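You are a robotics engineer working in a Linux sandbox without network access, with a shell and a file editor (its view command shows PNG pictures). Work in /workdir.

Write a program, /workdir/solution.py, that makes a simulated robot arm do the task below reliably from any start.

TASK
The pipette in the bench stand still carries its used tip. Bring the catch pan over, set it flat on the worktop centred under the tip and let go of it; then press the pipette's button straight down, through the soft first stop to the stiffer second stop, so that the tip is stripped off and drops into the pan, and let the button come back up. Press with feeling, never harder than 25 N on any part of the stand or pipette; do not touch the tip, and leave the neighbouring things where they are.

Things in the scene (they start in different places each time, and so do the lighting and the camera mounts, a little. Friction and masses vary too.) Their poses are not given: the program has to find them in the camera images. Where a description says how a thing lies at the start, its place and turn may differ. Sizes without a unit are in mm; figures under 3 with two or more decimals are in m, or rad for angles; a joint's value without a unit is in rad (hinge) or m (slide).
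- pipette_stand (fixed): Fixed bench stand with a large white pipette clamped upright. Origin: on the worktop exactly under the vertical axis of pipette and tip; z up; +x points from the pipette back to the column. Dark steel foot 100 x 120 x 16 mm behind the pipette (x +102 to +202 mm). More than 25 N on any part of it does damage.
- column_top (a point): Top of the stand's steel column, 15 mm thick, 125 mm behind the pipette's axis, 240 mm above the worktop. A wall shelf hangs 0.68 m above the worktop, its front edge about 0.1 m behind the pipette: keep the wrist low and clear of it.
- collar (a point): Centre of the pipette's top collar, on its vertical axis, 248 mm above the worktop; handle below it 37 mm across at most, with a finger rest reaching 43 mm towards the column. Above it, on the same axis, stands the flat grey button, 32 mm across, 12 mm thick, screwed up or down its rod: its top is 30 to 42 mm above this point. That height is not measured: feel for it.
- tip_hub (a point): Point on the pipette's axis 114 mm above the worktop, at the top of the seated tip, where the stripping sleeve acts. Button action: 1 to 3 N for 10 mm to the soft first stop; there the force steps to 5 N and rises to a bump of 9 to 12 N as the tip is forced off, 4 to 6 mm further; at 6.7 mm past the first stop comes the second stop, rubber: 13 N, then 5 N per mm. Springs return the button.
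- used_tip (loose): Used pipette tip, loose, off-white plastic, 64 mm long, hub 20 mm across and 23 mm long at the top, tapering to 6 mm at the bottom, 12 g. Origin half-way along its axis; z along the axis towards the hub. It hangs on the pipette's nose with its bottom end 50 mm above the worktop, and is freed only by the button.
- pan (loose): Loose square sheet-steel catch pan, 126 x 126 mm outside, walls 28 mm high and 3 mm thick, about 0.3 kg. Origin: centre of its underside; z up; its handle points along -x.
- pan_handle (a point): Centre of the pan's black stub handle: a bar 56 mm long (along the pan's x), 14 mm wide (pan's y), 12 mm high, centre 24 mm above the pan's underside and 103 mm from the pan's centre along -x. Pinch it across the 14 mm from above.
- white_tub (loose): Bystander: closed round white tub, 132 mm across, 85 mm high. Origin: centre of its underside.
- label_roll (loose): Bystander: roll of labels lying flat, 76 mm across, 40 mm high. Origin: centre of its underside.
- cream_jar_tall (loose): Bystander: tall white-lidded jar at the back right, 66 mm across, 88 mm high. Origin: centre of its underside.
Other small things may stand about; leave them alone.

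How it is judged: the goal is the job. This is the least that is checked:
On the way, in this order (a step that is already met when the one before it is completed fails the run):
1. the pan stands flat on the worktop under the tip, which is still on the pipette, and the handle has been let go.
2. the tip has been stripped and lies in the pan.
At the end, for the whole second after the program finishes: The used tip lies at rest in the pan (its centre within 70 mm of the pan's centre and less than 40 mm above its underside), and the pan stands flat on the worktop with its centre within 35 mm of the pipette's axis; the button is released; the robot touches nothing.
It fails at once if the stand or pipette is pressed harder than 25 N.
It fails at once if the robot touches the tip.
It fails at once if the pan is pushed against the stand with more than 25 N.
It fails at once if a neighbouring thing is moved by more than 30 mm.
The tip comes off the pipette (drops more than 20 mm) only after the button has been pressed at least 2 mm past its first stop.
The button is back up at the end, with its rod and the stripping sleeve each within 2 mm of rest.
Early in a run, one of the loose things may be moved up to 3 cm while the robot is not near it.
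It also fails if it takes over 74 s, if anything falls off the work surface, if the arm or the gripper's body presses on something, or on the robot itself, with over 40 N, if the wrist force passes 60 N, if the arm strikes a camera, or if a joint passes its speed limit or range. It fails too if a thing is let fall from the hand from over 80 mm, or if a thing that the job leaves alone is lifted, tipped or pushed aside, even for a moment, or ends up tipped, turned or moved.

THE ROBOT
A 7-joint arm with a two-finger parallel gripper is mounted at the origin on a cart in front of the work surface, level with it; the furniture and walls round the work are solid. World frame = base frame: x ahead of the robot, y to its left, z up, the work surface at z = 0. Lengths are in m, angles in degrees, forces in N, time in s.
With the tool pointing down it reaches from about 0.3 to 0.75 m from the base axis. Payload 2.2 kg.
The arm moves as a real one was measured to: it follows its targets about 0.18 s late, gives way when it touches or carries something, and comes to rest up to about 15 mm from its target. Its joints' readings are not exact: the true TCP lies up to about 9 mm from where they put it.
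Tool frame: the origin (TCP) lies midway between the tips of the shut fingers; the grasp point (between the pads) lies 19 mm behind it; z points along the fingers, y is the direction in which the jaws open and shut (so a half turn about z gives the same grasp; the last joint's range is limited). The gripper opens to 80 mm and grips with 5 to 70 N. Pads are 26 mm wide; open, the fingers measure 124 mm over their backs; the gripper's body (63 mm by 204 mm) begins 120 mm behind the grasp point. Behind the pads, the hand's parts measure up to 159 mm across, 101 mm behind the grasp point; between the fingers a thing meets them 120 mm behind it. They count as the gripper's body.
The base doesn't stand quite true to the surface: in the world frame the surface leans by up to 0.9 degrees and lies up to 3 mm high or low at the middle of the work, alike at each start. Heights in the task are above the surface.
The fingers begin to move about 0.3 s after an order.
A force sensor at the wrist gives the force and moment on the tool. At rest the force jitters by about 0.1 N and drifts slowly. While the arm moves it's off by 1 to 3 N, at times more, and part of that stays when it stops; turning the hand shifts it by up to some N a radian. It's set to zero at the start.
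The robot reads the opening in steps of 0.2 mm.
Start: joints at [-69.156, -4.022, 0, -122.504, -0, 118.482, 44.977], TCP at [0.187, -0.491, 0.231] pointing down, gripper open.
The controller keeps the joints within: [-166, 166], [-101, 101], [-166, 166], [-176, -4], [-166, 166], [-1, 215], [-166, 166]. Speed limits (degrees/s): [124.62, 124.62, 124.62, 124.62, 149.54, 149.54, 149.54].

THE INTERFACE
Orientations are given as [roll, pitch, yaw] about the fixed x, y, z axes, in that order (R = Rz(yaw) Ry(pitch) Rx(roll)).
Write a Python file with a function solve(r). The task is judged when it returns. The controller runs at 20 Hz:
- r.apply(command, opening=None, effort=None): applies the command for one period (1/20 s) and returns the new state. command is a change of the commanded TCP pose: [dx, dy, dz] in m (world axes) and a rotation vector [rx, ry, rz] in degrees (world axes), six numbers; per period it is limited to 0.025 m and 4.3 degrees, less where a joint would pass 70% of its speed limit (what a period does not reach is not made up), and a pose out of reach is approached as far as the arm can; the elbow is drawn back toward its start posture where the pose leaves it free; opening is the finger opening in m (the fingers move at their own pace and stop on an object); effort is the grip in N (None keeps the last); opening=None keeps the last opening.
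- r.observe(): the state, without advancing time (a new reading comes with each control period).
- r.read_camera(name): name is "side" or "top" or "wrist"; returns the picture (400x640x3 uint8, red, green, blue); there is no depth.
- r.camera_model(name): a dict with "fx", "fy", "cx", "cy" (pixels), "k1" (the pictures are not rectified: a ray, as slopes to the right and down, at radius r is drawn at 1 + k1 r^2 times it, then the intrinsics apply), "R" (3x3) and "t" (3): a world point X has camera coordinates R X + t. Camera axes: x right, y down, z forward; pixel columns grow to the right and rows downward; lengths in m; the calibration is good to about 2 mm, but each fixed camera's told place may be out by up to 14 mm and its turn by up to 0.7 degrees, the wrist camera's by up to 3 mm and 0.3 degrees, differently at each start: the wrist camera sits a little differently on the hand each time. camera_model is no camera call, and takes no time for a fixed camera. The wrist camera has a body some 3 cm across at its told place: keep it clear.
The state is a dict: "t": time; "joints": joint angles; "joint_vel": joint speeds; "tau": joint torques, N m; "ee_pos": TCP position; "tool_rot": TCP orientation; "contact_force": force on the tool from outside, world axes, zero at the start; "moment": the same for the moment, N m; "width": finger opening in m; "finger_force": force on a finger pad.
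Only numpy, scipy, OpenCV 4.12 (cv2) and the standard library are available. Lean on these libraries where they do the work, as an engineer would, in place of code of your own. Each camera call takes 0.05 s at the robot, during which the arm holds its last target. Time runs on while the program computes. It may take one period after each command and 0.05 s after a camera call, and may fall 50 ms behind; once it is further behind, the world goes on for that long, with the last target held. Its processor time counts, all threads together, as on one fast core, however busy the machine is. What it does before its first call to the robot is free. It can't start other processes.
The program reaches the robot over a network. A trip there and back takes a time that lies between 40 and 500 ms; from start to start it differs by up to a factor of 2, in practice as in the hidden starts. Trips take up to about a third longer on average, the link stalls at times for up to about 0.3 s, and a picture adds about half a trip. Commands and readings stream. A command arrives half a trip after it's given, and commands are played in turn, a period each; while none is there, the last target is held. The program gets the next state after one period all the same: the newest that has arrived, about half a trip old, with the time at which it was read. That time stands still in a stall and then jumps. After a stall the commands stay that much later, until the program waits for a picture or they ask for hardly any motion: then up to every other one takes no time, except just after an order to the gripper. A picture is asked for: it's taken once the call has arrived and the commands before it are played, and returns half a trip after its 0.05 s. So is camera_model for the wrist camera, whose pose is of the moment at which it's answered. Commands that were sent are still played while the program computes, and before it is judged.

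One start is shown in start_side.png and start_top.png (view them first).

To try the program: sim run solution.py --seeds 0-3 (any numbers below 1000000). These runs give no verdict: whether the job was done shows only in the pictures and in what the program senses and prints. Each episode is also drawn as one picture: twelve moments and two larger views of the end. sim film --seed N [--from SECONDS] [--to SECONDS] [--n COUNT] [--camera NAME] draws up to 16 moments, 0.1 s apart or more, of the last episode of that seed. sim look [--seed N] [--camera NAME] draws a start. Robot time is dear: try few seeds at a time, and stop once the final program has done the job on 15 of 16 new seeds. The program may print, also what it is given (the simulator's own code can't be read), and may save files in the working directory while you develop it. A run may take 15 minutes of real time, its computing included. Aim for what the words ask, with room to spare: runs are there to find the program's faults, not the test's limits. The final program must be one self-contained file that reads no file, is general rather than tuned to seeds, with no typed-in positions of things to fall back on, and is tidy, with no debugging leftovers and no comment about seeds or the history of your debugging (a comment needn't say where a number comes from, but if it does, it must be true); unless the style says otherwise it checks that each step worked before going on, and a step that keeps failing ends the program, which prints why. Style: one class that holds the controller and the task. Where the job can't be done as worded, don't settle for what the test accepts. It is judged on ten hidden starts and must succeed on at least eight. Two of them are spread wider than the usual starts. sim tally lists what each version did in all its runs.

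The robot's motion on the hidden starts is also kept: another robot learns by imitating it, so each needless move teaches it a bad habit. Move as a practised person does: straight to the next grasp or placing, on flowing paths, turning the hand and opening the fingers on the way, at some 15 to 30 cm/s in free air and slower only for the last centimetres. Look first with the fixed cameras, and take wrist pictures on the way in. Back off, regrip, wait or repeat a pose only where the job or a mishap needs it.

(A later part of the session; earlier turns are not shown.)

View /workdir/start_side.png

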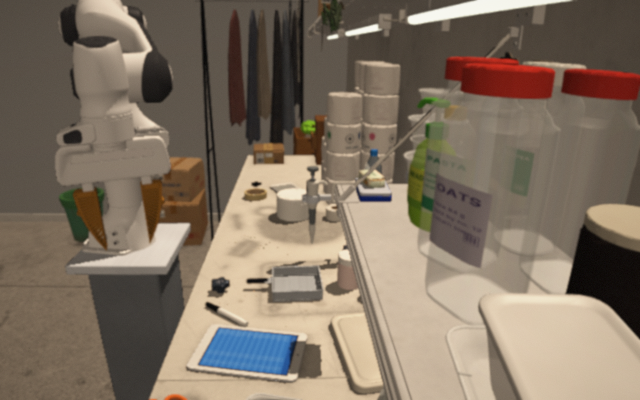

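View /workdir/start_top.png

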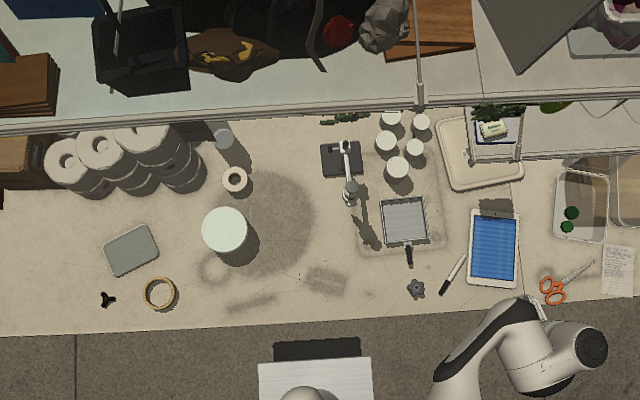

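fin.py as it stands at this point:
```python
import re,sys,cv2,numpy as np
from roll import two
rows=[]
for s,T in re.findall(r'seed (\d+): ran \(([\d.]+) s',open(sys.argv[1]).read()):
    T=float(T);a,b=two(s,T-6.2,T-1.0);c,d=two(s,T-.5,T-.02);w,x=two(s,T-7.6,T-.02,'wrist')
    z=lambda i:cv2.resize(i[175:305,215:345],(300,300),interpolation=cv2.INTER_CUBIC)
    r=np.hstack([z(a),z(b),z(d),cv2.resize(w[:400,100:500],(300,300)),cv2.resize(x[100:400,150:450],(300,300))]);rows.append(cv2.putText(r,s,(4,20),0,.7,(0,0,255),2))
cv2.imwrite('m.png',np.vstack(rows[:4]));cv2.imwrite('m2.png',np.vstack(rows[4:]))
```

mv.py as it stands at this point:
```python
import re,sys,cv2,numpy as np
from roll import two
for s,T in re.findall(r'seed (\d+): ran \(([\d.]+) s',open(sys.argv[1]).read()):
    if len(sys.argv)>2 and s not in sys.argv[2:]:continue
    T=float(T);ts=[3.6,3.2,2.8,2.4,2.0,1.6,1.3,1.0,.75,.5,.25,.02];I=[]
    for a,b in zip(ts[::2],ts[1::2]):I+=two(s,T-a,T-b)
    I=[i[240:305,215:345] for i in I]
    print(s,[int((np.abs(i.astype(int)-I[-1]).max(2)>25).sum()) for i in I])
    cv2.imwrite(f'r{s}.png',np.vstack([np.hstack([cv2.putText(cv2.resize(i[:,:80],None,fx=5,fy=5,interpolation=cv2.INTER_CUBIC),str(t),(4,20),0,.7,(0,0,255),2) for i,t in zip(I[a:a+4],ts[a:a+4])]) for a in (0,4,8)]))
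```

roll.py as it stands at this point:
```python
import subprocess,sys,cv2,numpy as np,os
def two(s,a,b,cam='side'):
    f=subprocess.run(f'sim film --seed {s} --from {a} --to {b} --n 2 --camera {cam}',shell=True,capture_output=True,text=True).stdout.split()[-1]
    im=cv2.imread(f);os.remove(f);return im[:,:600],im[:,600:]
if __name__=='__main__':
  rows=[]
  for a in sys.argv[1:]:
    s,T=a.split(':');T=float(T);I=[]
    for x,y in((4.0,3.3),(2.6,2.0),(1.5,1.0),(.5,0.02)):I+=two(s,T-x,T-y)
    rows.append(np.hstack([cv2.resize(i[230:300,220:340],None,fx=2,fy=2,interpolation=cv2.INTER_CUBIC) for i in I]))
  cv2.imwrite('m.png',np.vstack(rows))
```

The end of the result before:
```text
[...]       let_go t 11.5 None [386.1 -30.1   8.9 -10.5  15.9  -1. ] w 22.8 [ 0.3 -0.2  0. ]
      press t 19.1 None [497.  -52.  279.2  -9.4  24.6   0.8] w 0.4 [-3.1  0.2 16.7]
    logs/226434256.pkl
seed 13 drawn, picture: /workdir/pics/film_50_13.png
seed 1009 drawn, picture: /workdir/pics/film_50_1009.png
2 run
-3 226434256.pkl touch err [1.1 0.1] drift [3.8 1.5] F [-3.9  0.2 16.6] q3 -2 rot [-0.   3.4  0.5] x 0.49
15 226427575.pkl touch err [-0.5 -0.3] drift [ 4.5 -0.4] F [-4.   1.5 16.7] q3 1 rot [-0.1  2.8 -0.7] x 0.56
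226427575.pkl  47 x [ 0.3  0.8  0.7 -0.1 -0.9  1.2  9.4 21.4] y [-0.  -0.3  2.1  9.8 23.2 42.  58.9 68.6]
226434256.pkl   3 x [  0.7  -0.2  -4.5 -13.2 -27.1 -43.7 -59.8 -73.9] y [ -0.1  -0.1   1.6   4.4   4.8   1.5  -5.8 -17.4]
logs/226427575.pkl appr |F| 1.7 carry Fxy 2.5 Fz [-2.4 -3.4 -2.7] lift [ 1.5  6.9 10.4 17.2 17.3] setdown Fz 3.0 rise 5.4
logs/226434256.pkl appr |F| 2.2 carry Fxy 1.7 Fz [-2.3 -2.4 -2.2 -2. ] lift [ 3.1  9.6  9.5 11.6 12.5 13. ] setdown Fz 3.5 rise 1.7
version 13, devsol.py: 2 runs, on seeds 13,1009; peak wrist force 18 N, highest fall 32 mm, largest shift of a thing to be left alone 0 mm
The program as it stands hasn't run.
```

```bash
cd /workdir && awk 'length>120' solution.py; sim run solution.py --seeds 2000-2007 | tee f1.txt | grep -v drawn; sim tally | tail -1; python3 fin.py f1.txt; python3 mv.py f1.txt
```

View /workdir/m.png

View /workdir/m2.png

```text
seed 2000: ran (22.05 s, 0.85 s of it while the program computed)
  peaks (forces smoothed over 0.04 s; joint_speed as a share of its limit): {'wrist_N': 18.01, 'joint_speed': 0.62}
seed 2001: ran (20.76 s, 0.73 s of it while the program computed)
  peaks (forces smoothed over 0.04 s; joint_speed as a share of its limit): {'wrist_N': 17.16, 'joint_speed': 0.66}
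seed 2002: ran (20.38 s, 0.74 s of it while the program computed)
  peaks (forces smoothed over 0.04 s; joint_speed as a share of its limit): {'wrist_N': 17.31, 'joint_speed': 0.67}
seed 2003: ran (20.64 s, 0.75 s of it while the program computed)
  peaks (forces smoothed over 0.04 s; joint_speed as a share of its limit): {'wrist_N': 17.08, 'joint_speed': 0.61}
seed 2004: ran (19.28 s, 0.72 s of it while the program computed)
  peaks (forces smoothed over 0.04 s; joint_speed as a share of its limit): {'wrist_N': 17.41, 'joint_speed': 0.46}
seed 2005: ran (20.54 s, 0.75 s of it while the program computed)
  peaks (forces smoothed over 0.04 s; joint_speed as a share of its limit): {'wrist_N': 17.46, 'joint_speed': 0.48}
seed 2006: ran (20.4 s, 0.8 s of it while the program computed)
  peaks (forces smoothed over 0.04 s; joint_speed as a share of its limit): {'wrist_N': 17.47, 'joint_speed': 0.66}
seed 2007: ran (19.06 s, 0.72 s of it while the program computed)
  peaks (forces smoothed over 0.04 s; joint_speed as a share of its limit): {'wrist_N': 17.22, 'joint_speed': 0.44}
8 run
version 14, solution.py as it stands: 8 runs, on seeds 2000-2007; peak wrist force 18 N, highest fall 32 mm, largest shift of a thing to be left alone 0 mm
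2000 [83, 75, 73, 61, 25, 1, 0, 1, 0, 0, 0, 0]
2001 [230, 221, 217, 200, 119, 24, 0, 0, 0, 0, 0, 0]
2002 [276, 139, 141, 137, 101, 35, 0, 0, 0, 0, 0, 0]
2003 [120, 135, 53, 51, 36, 7, 0, 0, 0, 0, 0, 0]
2004 [359, 217, 215, 202, 127, 46, 4, 0, 0, 0, 0, 0]
2005 [239, 150, 147, 126, 66, 24, 6, 1, 0, 0, 0, 0]
2006 [271, 180, 159, 135, 64, 18, 0, 0, 0, 0, 0, 0]
2007 [136, 115, 106, 81, 36, 20, 5, 0, 0, 0, 0, 0]
```

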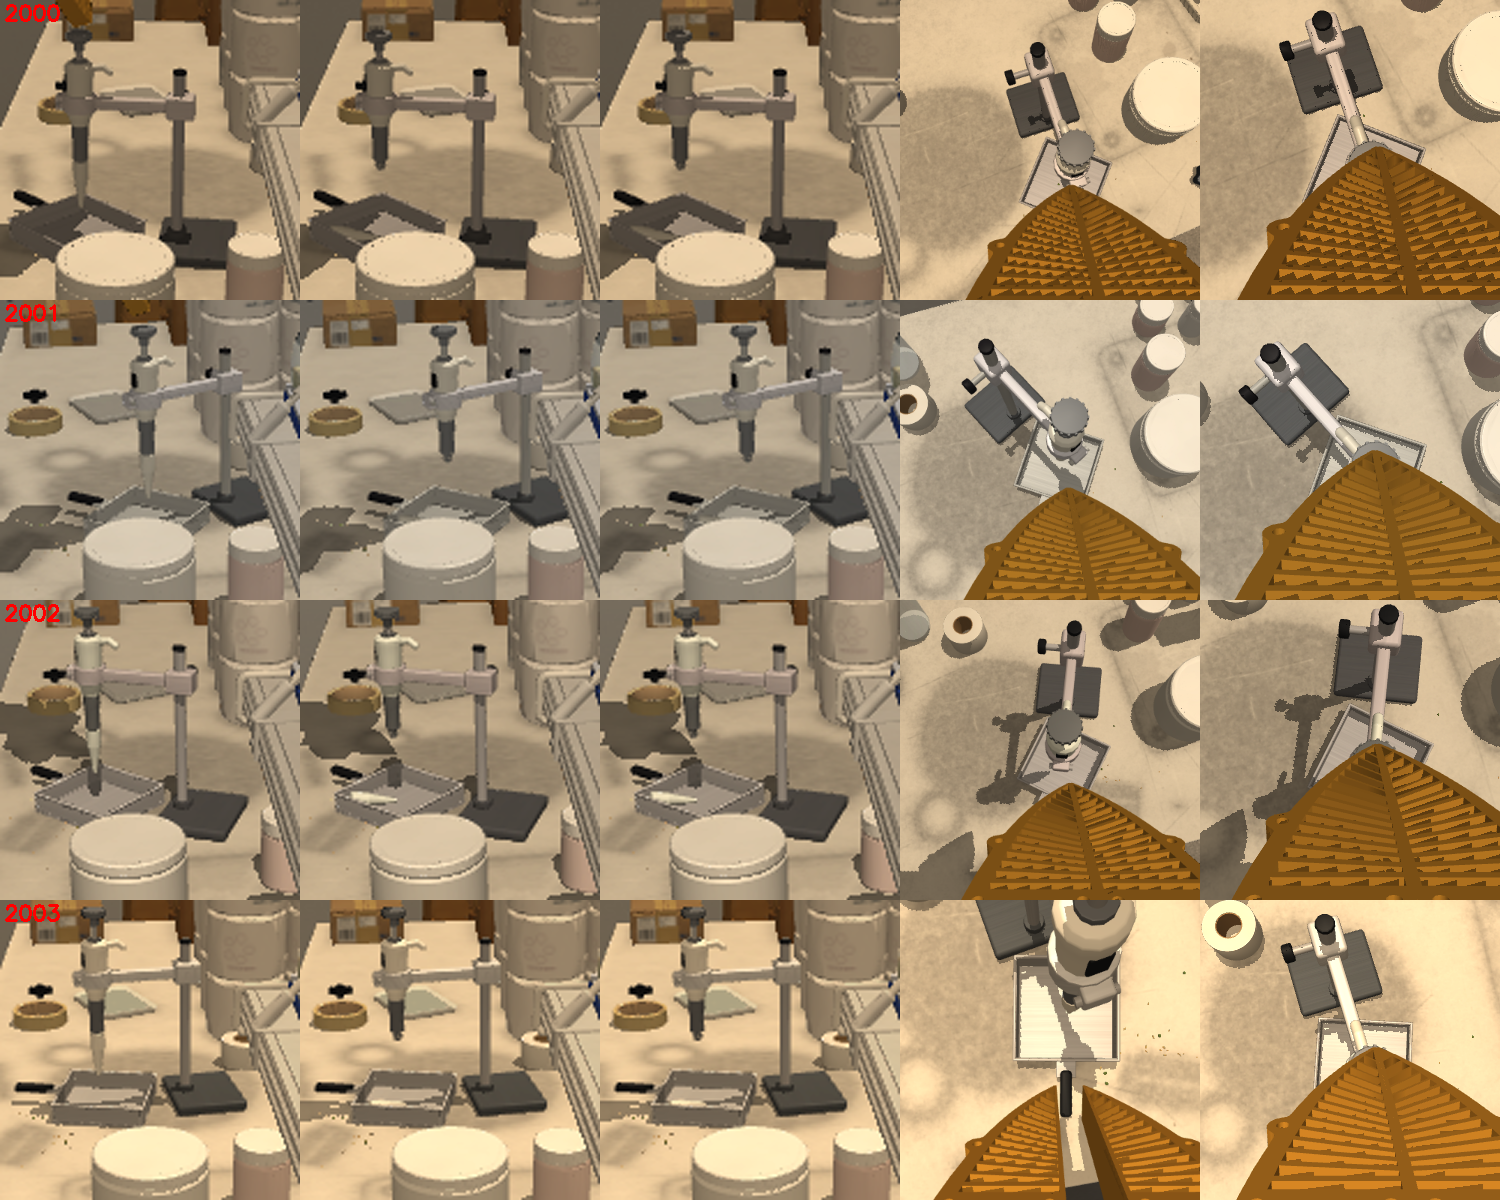

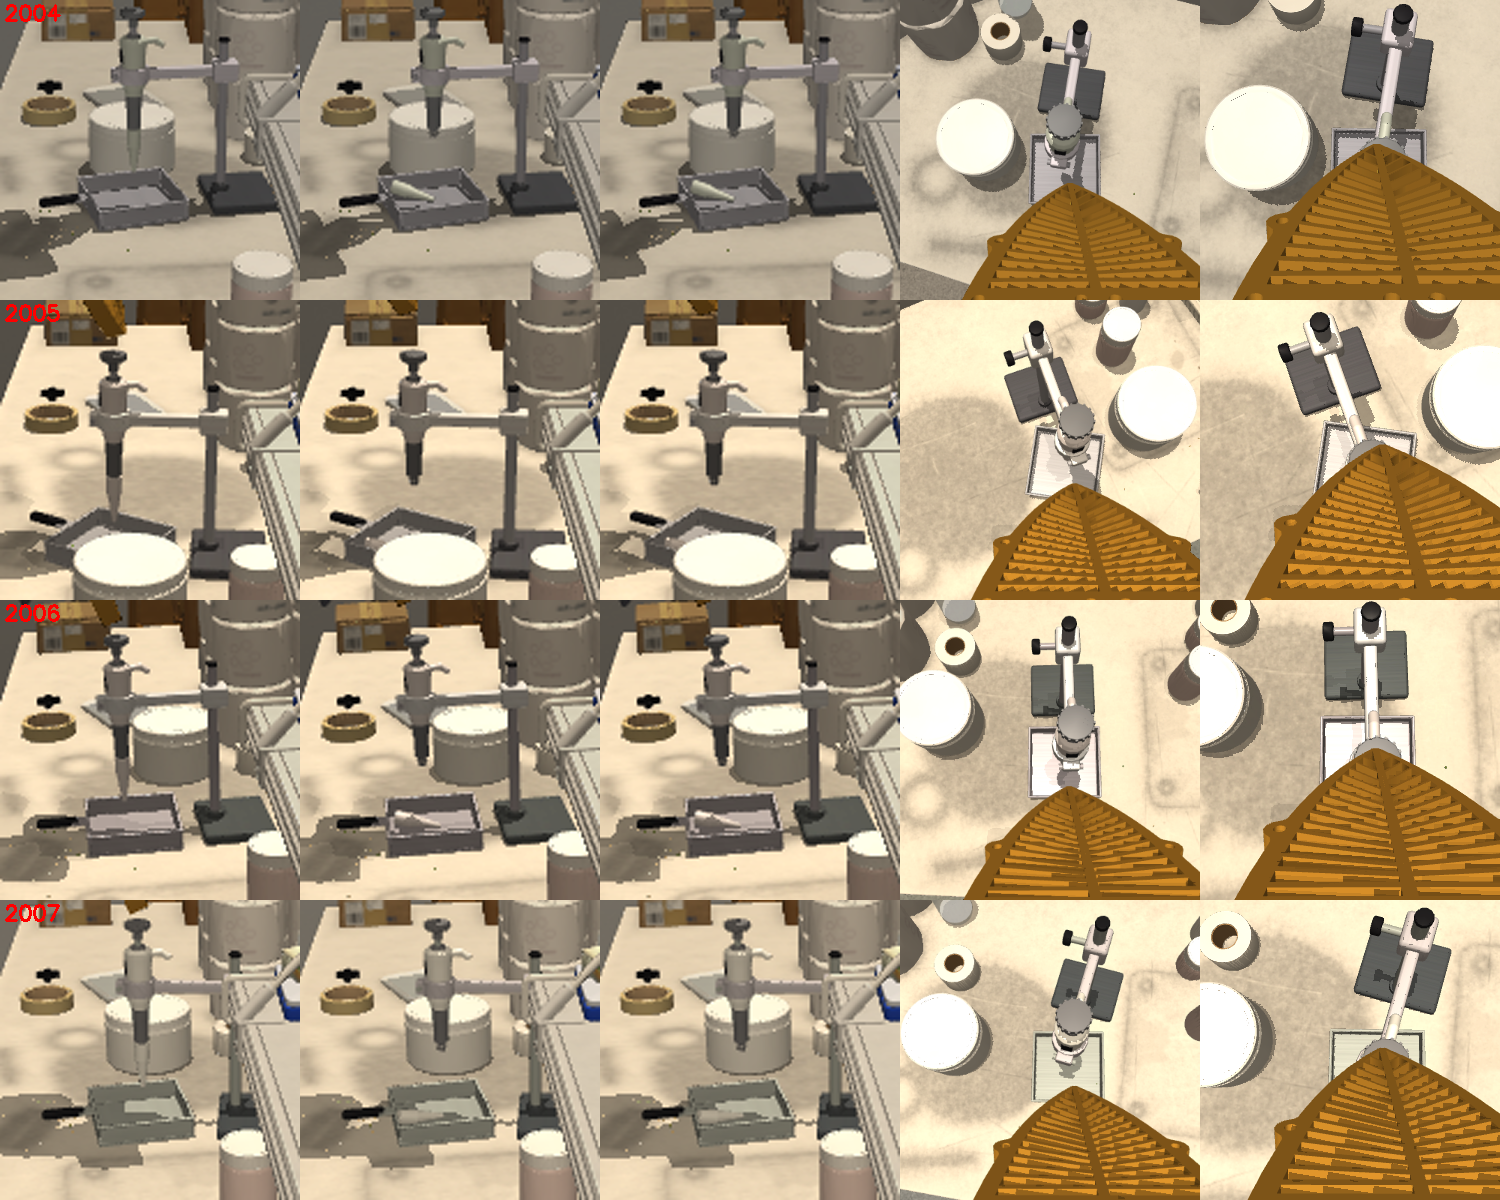

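```bash
cd /workdir && sim run solution.py --seeds 2008-2015 | tee f2.txt | grep -v drawn; sim tally; python3 fin.py f2.txt; python3 mv.py f2.txt
```

View /workdir/m.png

View /workdir/m2.png

```text
seed 2008: ran (20.97 s, 0.75 s of it while the program computed)
  peaks (forces smoothed over 0.04 s; joint_speed as a share of its limit): {'wrist_N': 17.38, 'joint_speed': 0.45}
seed 2009: ran (21.4 s, 0.92 s of it while the program computed)
  peaks (forces smoothed over 0.04 s; joint_speed as a share of its limit): {'wrist_N': 16.64, 'joint_speed': 0.44}
seed 2010: ran (21.16 s, 0.71 s of it while the program computed)
  peaks (forces smoothed over 0.04 s; joint_speed as a share of its limit): {'wrist_N': 16.93, 'joint_speed': 0.43}
seed 2011: ran (20.18 s, 0.82 s of it while the program computed)
  peaks (forces smoothed over 0.04 s; joint_speed as a share of its limit): {'wrist_N': 17.8, 'joint_speed': 0.68}
seed 2012: ran (21.24 s, 0.66 s of it while the program computed)
  peaks (forces smoothed over 0.04 s; joint_speed as a share of its limit): {'wrist_N': 17.74, 'joint_speed': 0.43}
seed 2013: ran (22.07 s, 0.73 s of it while the program computed)
  peaks (forces smoothed over 0.04 s; joint_speed as a share of its limit): {'wrist_N': 17.09, 'joint_speed': 0.68}
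seed 2014: ran (20.17 s, 0.74 s of it while the program computed)
  peaks (forces smoothed over 0.04 s; joint_speed as a share of its limit): {'wrist_N': 17.89, 'joint_speed': 0.37}
seed 2015: ran (19.54 s, 0.77 s of it while the program computed)
  peaks (forces smoothed over 0.04 s; joint_speed as a share of its limit): {'wrist_N': 18.05, 'joint_speed': 0.33}
8 run
versions 1-2: 2 runs
version 3, devsol.py: 1 runs, on seeds 0; peak wrist force 18 N, highest fall 21 mm, largest shift of a thing to be left alone 12 mm
version 4, devsol.py: 4 runs, on seeds 0-3; peak wrist force 18 N, highest fall 32 mm, largest shift of a thing to be left alone 0 mm
version 5, devsol.py: 4 runs, on seeds 1,4,15,27; peak wrist force 18 N, highest fall 28 mm, largest shift of a thing to be left alone 0 mm
version 6, devsol.py: 6 runs, on seeds 2,16,41,59,64-65; peak wrist force 18 N, highest fall 28 mm, largest shift of a thing to be left alone 0 mm
version 7, devsol.py: 3 runs, on seeds 181,188,209; peak wrist force 18 N, highest fall 33 mm, largest shift of a thing to be left alone 139 mm
version 8, devsol.py: 3 runs, on seeds 181,195,251; peak wrist force 19 N, highest fall 21 mm, largest shift of a thing to be left alone 0 mm
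version 9, devsol.py: 3 runs, on seeds 114,195,215; peak wrist force 18 N, highest fall 32 mm, largest shift of a thing to be left alone 0 mm
version 10, devsol.py: 4 runs, on seeds 142,209,1009,1012; peak wrist force 17 N, highest fall 33 mm, largest shift of a thing to be left alone 3 mm
version 11, solution.py: 16 runs, on seeds 1000-1015; peak wrist force 18 N, highest fall 34 mm, largest shift of a thing to be left alone 3 mm
version 12, devsol.py: 2 runs, on seeds 1009,1012; peak wrist force 17 N, highest fall 30 mm, largest shift of a thing to be left alone 2 mm
version 13, devsol.py: 2 runs, on seeds 13,1009; peak wrist force 18 N, highest fall 32 mm, largest shift of a thing to be left alone 0 mm
version 14, solution.py as it stands: 16 runs, on seeds 2000-2015; peak wrist force 18 N, highest fall 34 mm, largest shift of a thing to be left alone 0 mm
2008 [219, 221, 235, 238, 166, 57, 3, 0, 0, 0, 0, 0]
2009 [177, 98, 76, 67, 45, 14, 1, 0, 0, 0, 0, 0]
2010 [107, 45, 46, 42, 31, 15, 3, 0, 0, 0, 0, 0]
2011 [235, 184, 179, 159, 105, 24, 1, 0, 0, 0, 0, 0]
2012 [17, 17, 19, 17, 0, 0, 0, 0, 0, 0, 0, 0]
2013 [340, 305, 296, 261, 131, 26, 3, 1, 0, 0, 0, 0]
2014 [172, 166, 151, 131, 85, 19, 0, 0, 0, 0, 0, 0]
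2015 [229, 228, 228, 214, 157, 57, 5, 0, 0, 0, 0, 0]
```

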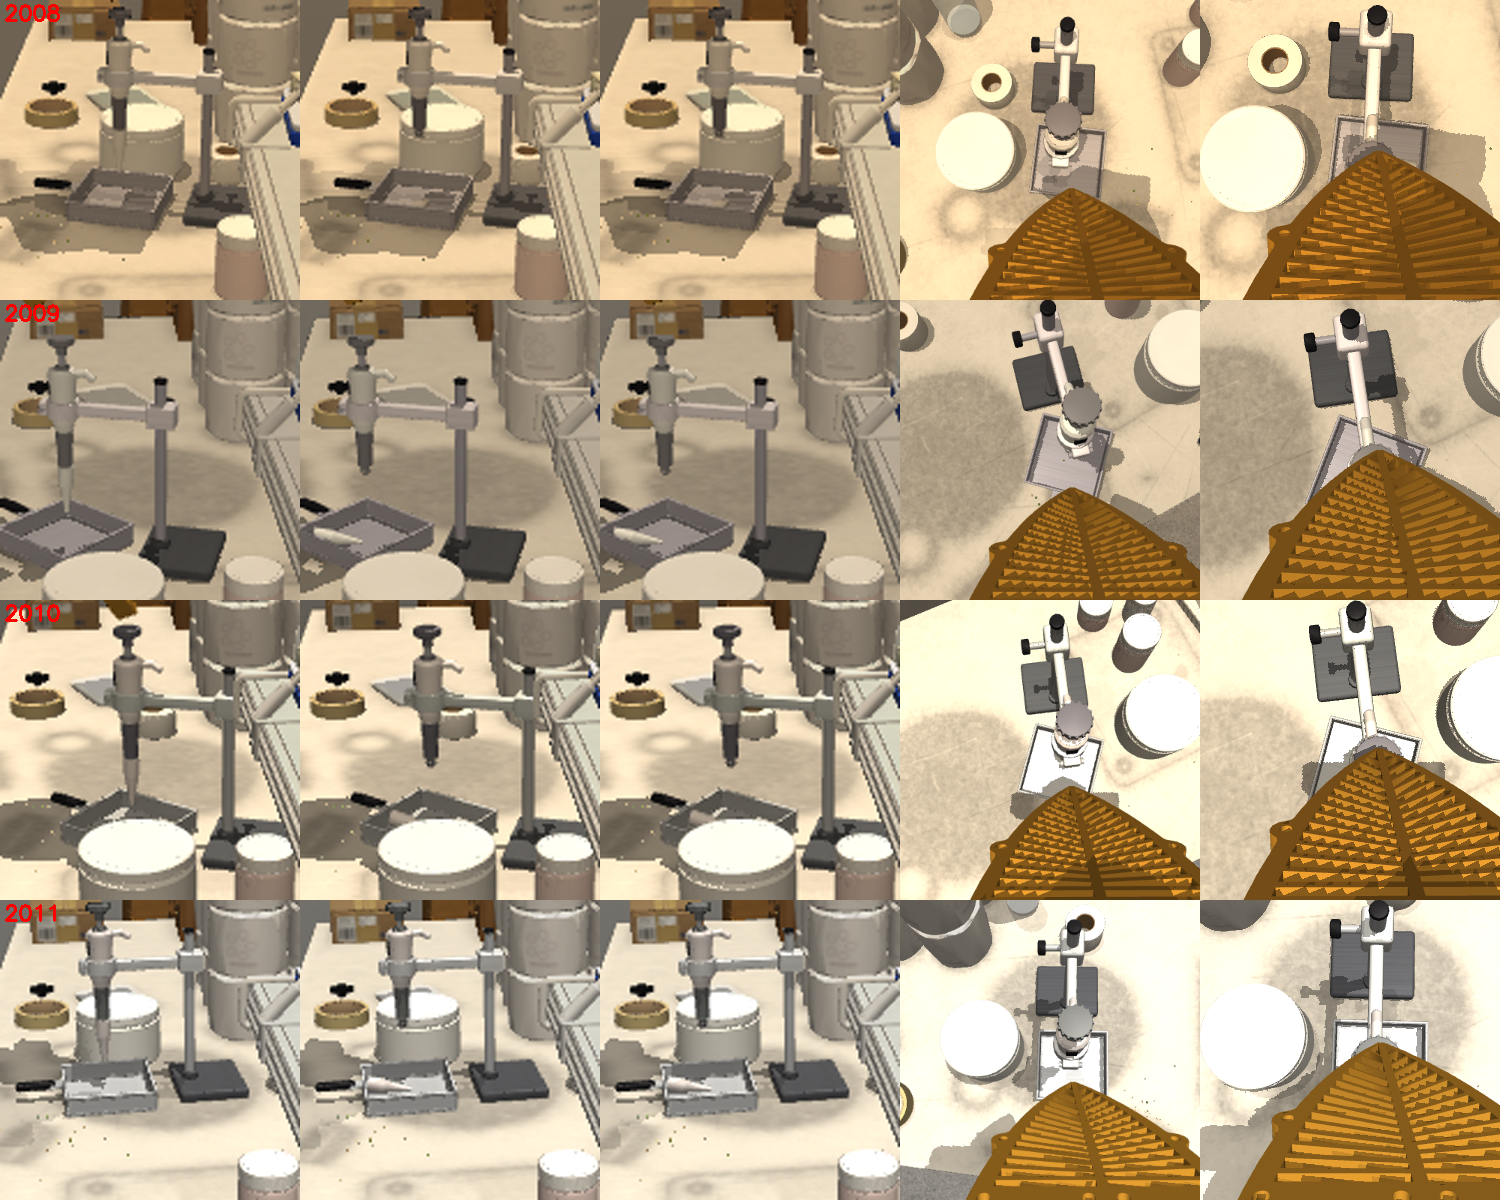

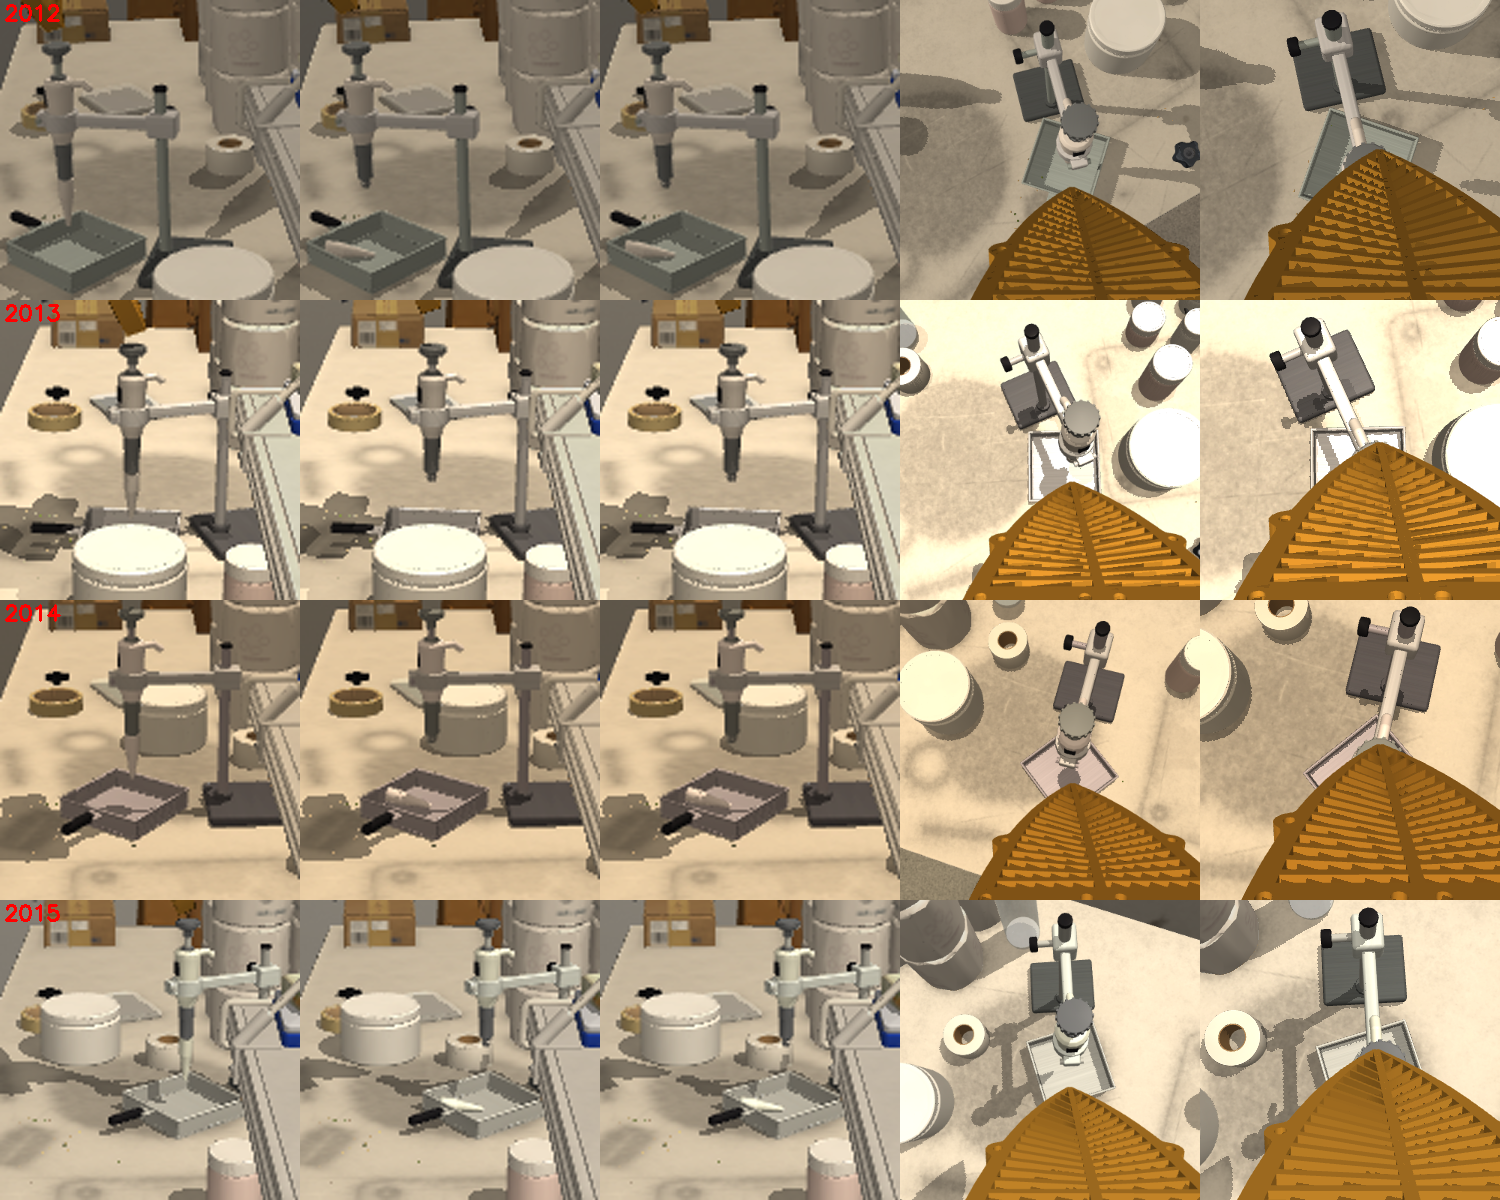

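```bash
cd /workdir && python3 - <<'E'
from roll import *
rows=[]
for s,T in ((2001,20.76),(2005,20.54),(2008,20.97),(2013,22.07)):
    I=[]
    for a,b in ((5.5,4.2),(3.9,3.6),(3.3,.02)):I+=two(s,T-a,T-b)
    f=lambda i:cv2.normalize(cv2.resize(i[235:295,225:305],None,fx=3.8,fy=3.8,interpolation=cv2.INTER_CUBIC),None,0,255,cv2.NORM_MINMAX)
    rows.append(np.hstack([f(i) for i in I]))
cv2.imwrite('m.png',np.vstack(rows))
E
grep -nE "print|seed|open\(|TODO" solution.py; wc -l solution.py; sed -n 1,65p solution.py
```

View /workdir/m.png

```text
113:            print(f"{name}: {fault}")
764:        print(f"Stopped: {error}")
764 solution.py
"""Set the catch pan under the pipette, then strip the used tip into it.

Lengths are in m, angles in rad, forces in N.
A thing's pose is [x, y, z, yaw]. A hand pose is [x, y, z, yaw, lean, roll] of the TCP,
where lean tips the wrist back towards the robot.
"""
import cv2
import numpy as np
from scipy.interpolate import BPoly, interp1d
from scipy.ndimage import maximum_filter
from scipy.optimize import least_squares, minimize
from scipy.spatial.transform import Rotation

# The things
PAN_HALF, PAN_WALL, PAN_HEIGHT = 0.063, 0.003, 0.028
HANDLE_X, HANDLE_HALF, HANDLE_Z = (-0.131, -0.075), 0.007, 0.024
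FOOT_X, FOOT_HALF, FOOT_HEIGHT = (0.102, 0.202), 0.060, 0.016
COLUMN_X, COLUMN_CAP, COLUMN_HEIGHT = 0.125, 0.008, 0.240
CLAMP_Z, CLAMP_ARM_HALF = 0.188, 0.006
TIP_RADIUS, TIP_Z = 0.010, 0.050
BUTTON_RADIUS, BUTTON_DEPTH, BUTTON_Z = 0.0155, 0.010, 0.284
# Round things: radius, height, the circles on top as (radius, shade), how many to look for, least score
ROUND_THINGS = ((0.066, 0.085, ((0.066, -1),), 1, 0.30),  # tub
                (0.038, 0.040, ((0.038, -1), (0.019, 1)), 1, 0.40),  # label roll
                (0.047, 0.025, ((0.048, 1), (0.037, -1)), 1, 0.45),  # ring of tape
                (0.033, 0.088, ((0.032, -1),), 6, 0.50))  # jars
KNOB_RADIUS, KNOB_LOBE, KNOB_HEIGHT = 0.024, 0.003, 0.035  # a loose five-lobed knob
SEARCH_X, SEARCH_Y = (0.28, 0.86), (-0.50, 0.50)

# The robot
PERIOD = 0.05
ARM_LAG = 0.18
ARM_STIFFNESS = 900.0  # N/m, on the high side
ARM_SLACK = 0.004  # friction leaves the hand about this far short of its target
PAN_SAG = 0.009  # extra lift that the hand needs to bear the pan
LIFT_CREEP = 0.008  # pull needed to stop the hand creeping away from the base as it takes up the pan
PRESS_CREEP = 0.001  # m/N that it creeps the same way as it presses down
LINKS = ((0, 0.333, 0), (0, 0, -90), (0, 0.316, 90), (0.0825, 0, 90), (-0.0825, 0.384, -90), (0, 0, 90),
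         (0.088, 0.312, 90))  # modified Denavit-Hartenberg a, d, alpha (degrees), out to the TCP
SHOULDER_Z, WRIST_BACK, WRIST_OFFSET, TIGHTEST_FOLD = 0.333, 0.312, 0.088, 0.201
FINGERTIP_HALF = 0.011
POSE_SCALE = np.array([1, 1, 1, 0.25, 0.25, 0.25])  # weighs angles against lengths

# The way the job is done
# The least lean keeps the wrist camera off the pipette's clamp; beyond the most, the wrist may flip over.
GRIP_LEANS = np.radians([14, 17, 20])
PRESS_LEAN = np.radians(22)  # keeps the wrist away from the shelf
PRESS_SKEW = np.radians(15)  # the most that the pressing hand is turned out of the arm's plane
GRIP_AT = np.array([-0.105, 0.0, 0.0])  # the point under the TCP, in the pan's frame
FINGERTIP_ROOM = 0.0075  # between the gripping fingertips and the worktop
GRIP_OPENING, GRIP_FORCE = 0.048, 70.0
FAR_LOOK, NEAR_LOOK = 0.16, 0.055  # heights above the grip for wrist pictures
LIFT = 0.011  # half of the room between the pan's rim and the tip
# Gaits: TCP speed, joint speed, time taken to slow down
AIR, CLOSE, CARRY, EASY = (0.27, 0.95, 0.7), (0.09, 0.5, 0.7), (0.20, 0.75, 0.9), (0.13, 0.75, 0.6)
AIR_MARGIN, CARRY_MARGIN = 0.07, 0.035  # clearances that paths aim for
SHAPE_SLACK = 0.008  # the boxes and balls that stand for the hand and the things are a little oversize
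TOP_CAMERA_ERROR = 0.035
FIRST_STOP_FORCE, SECOND_STOP_FORCE, PRESS_FORCE = 4.0, 16.5, 19.0
LEAST_STRIP_TRAVEL = 0.004
PRESS_FROM = np.array([-0.005, 0.0, 0.016])  # from the button's top; short of centre, as the fingers creep forward
MOST_PLANNED_OFFSET, PLACING_ERROR, MOST_OFFSET = 0.020, 0.022, 0.032  # of the pan from the pipette's axis
TRIES = 3
```

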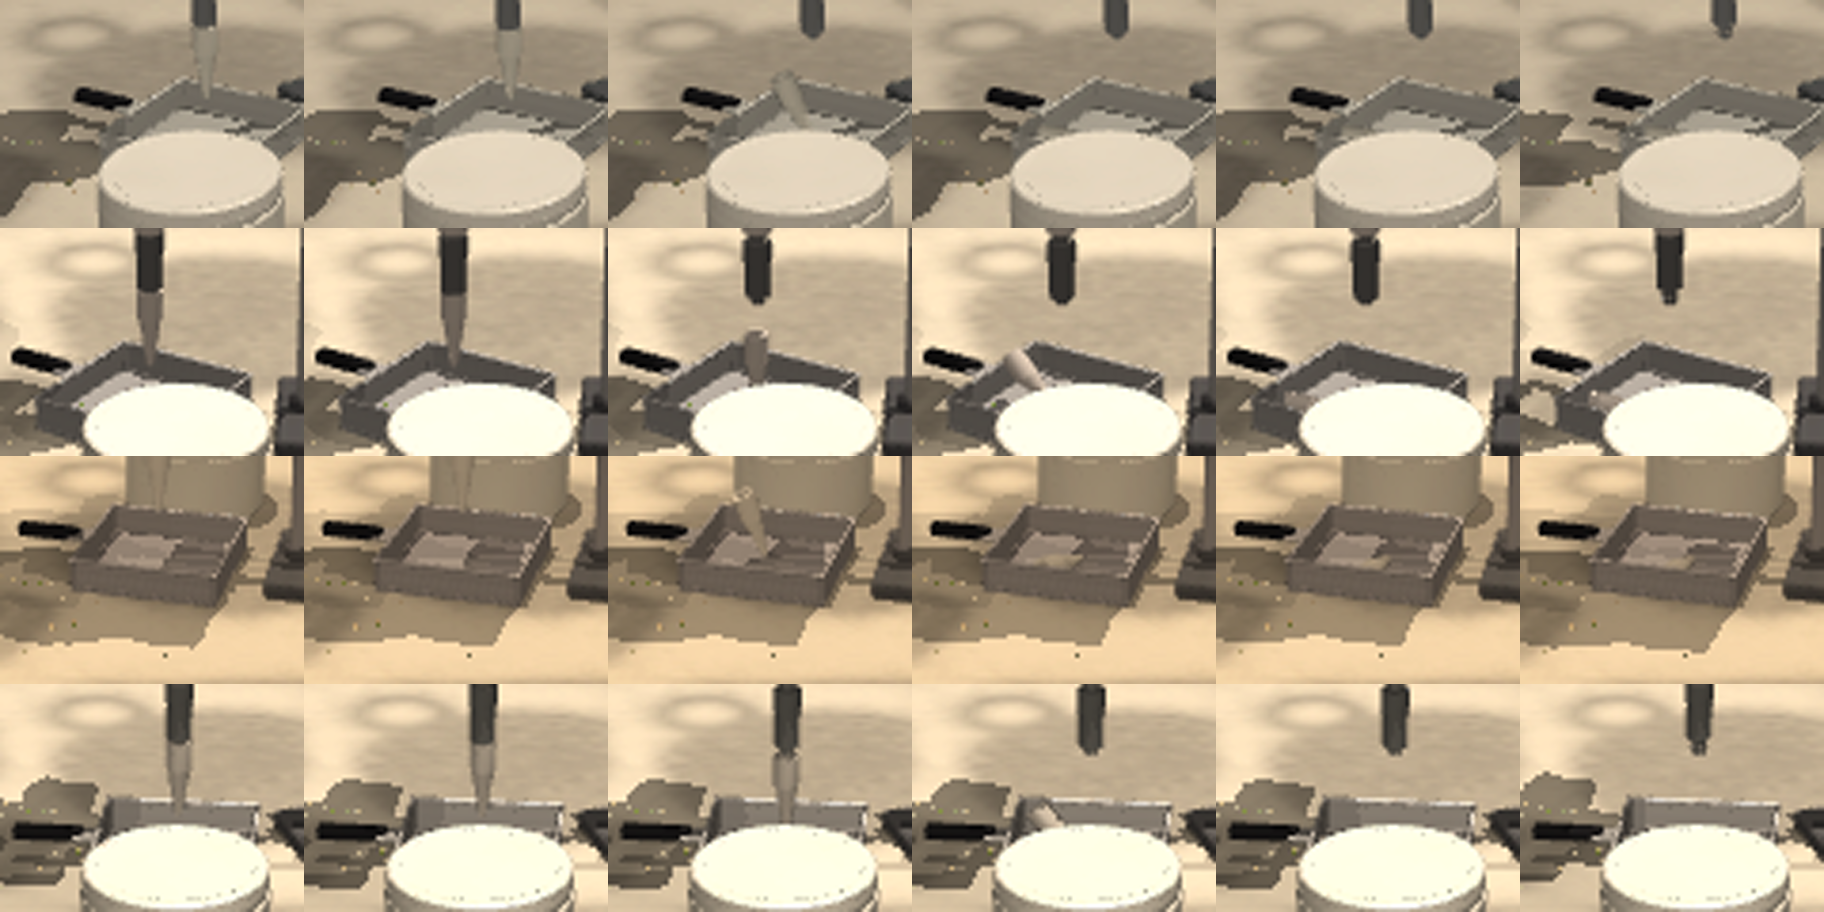

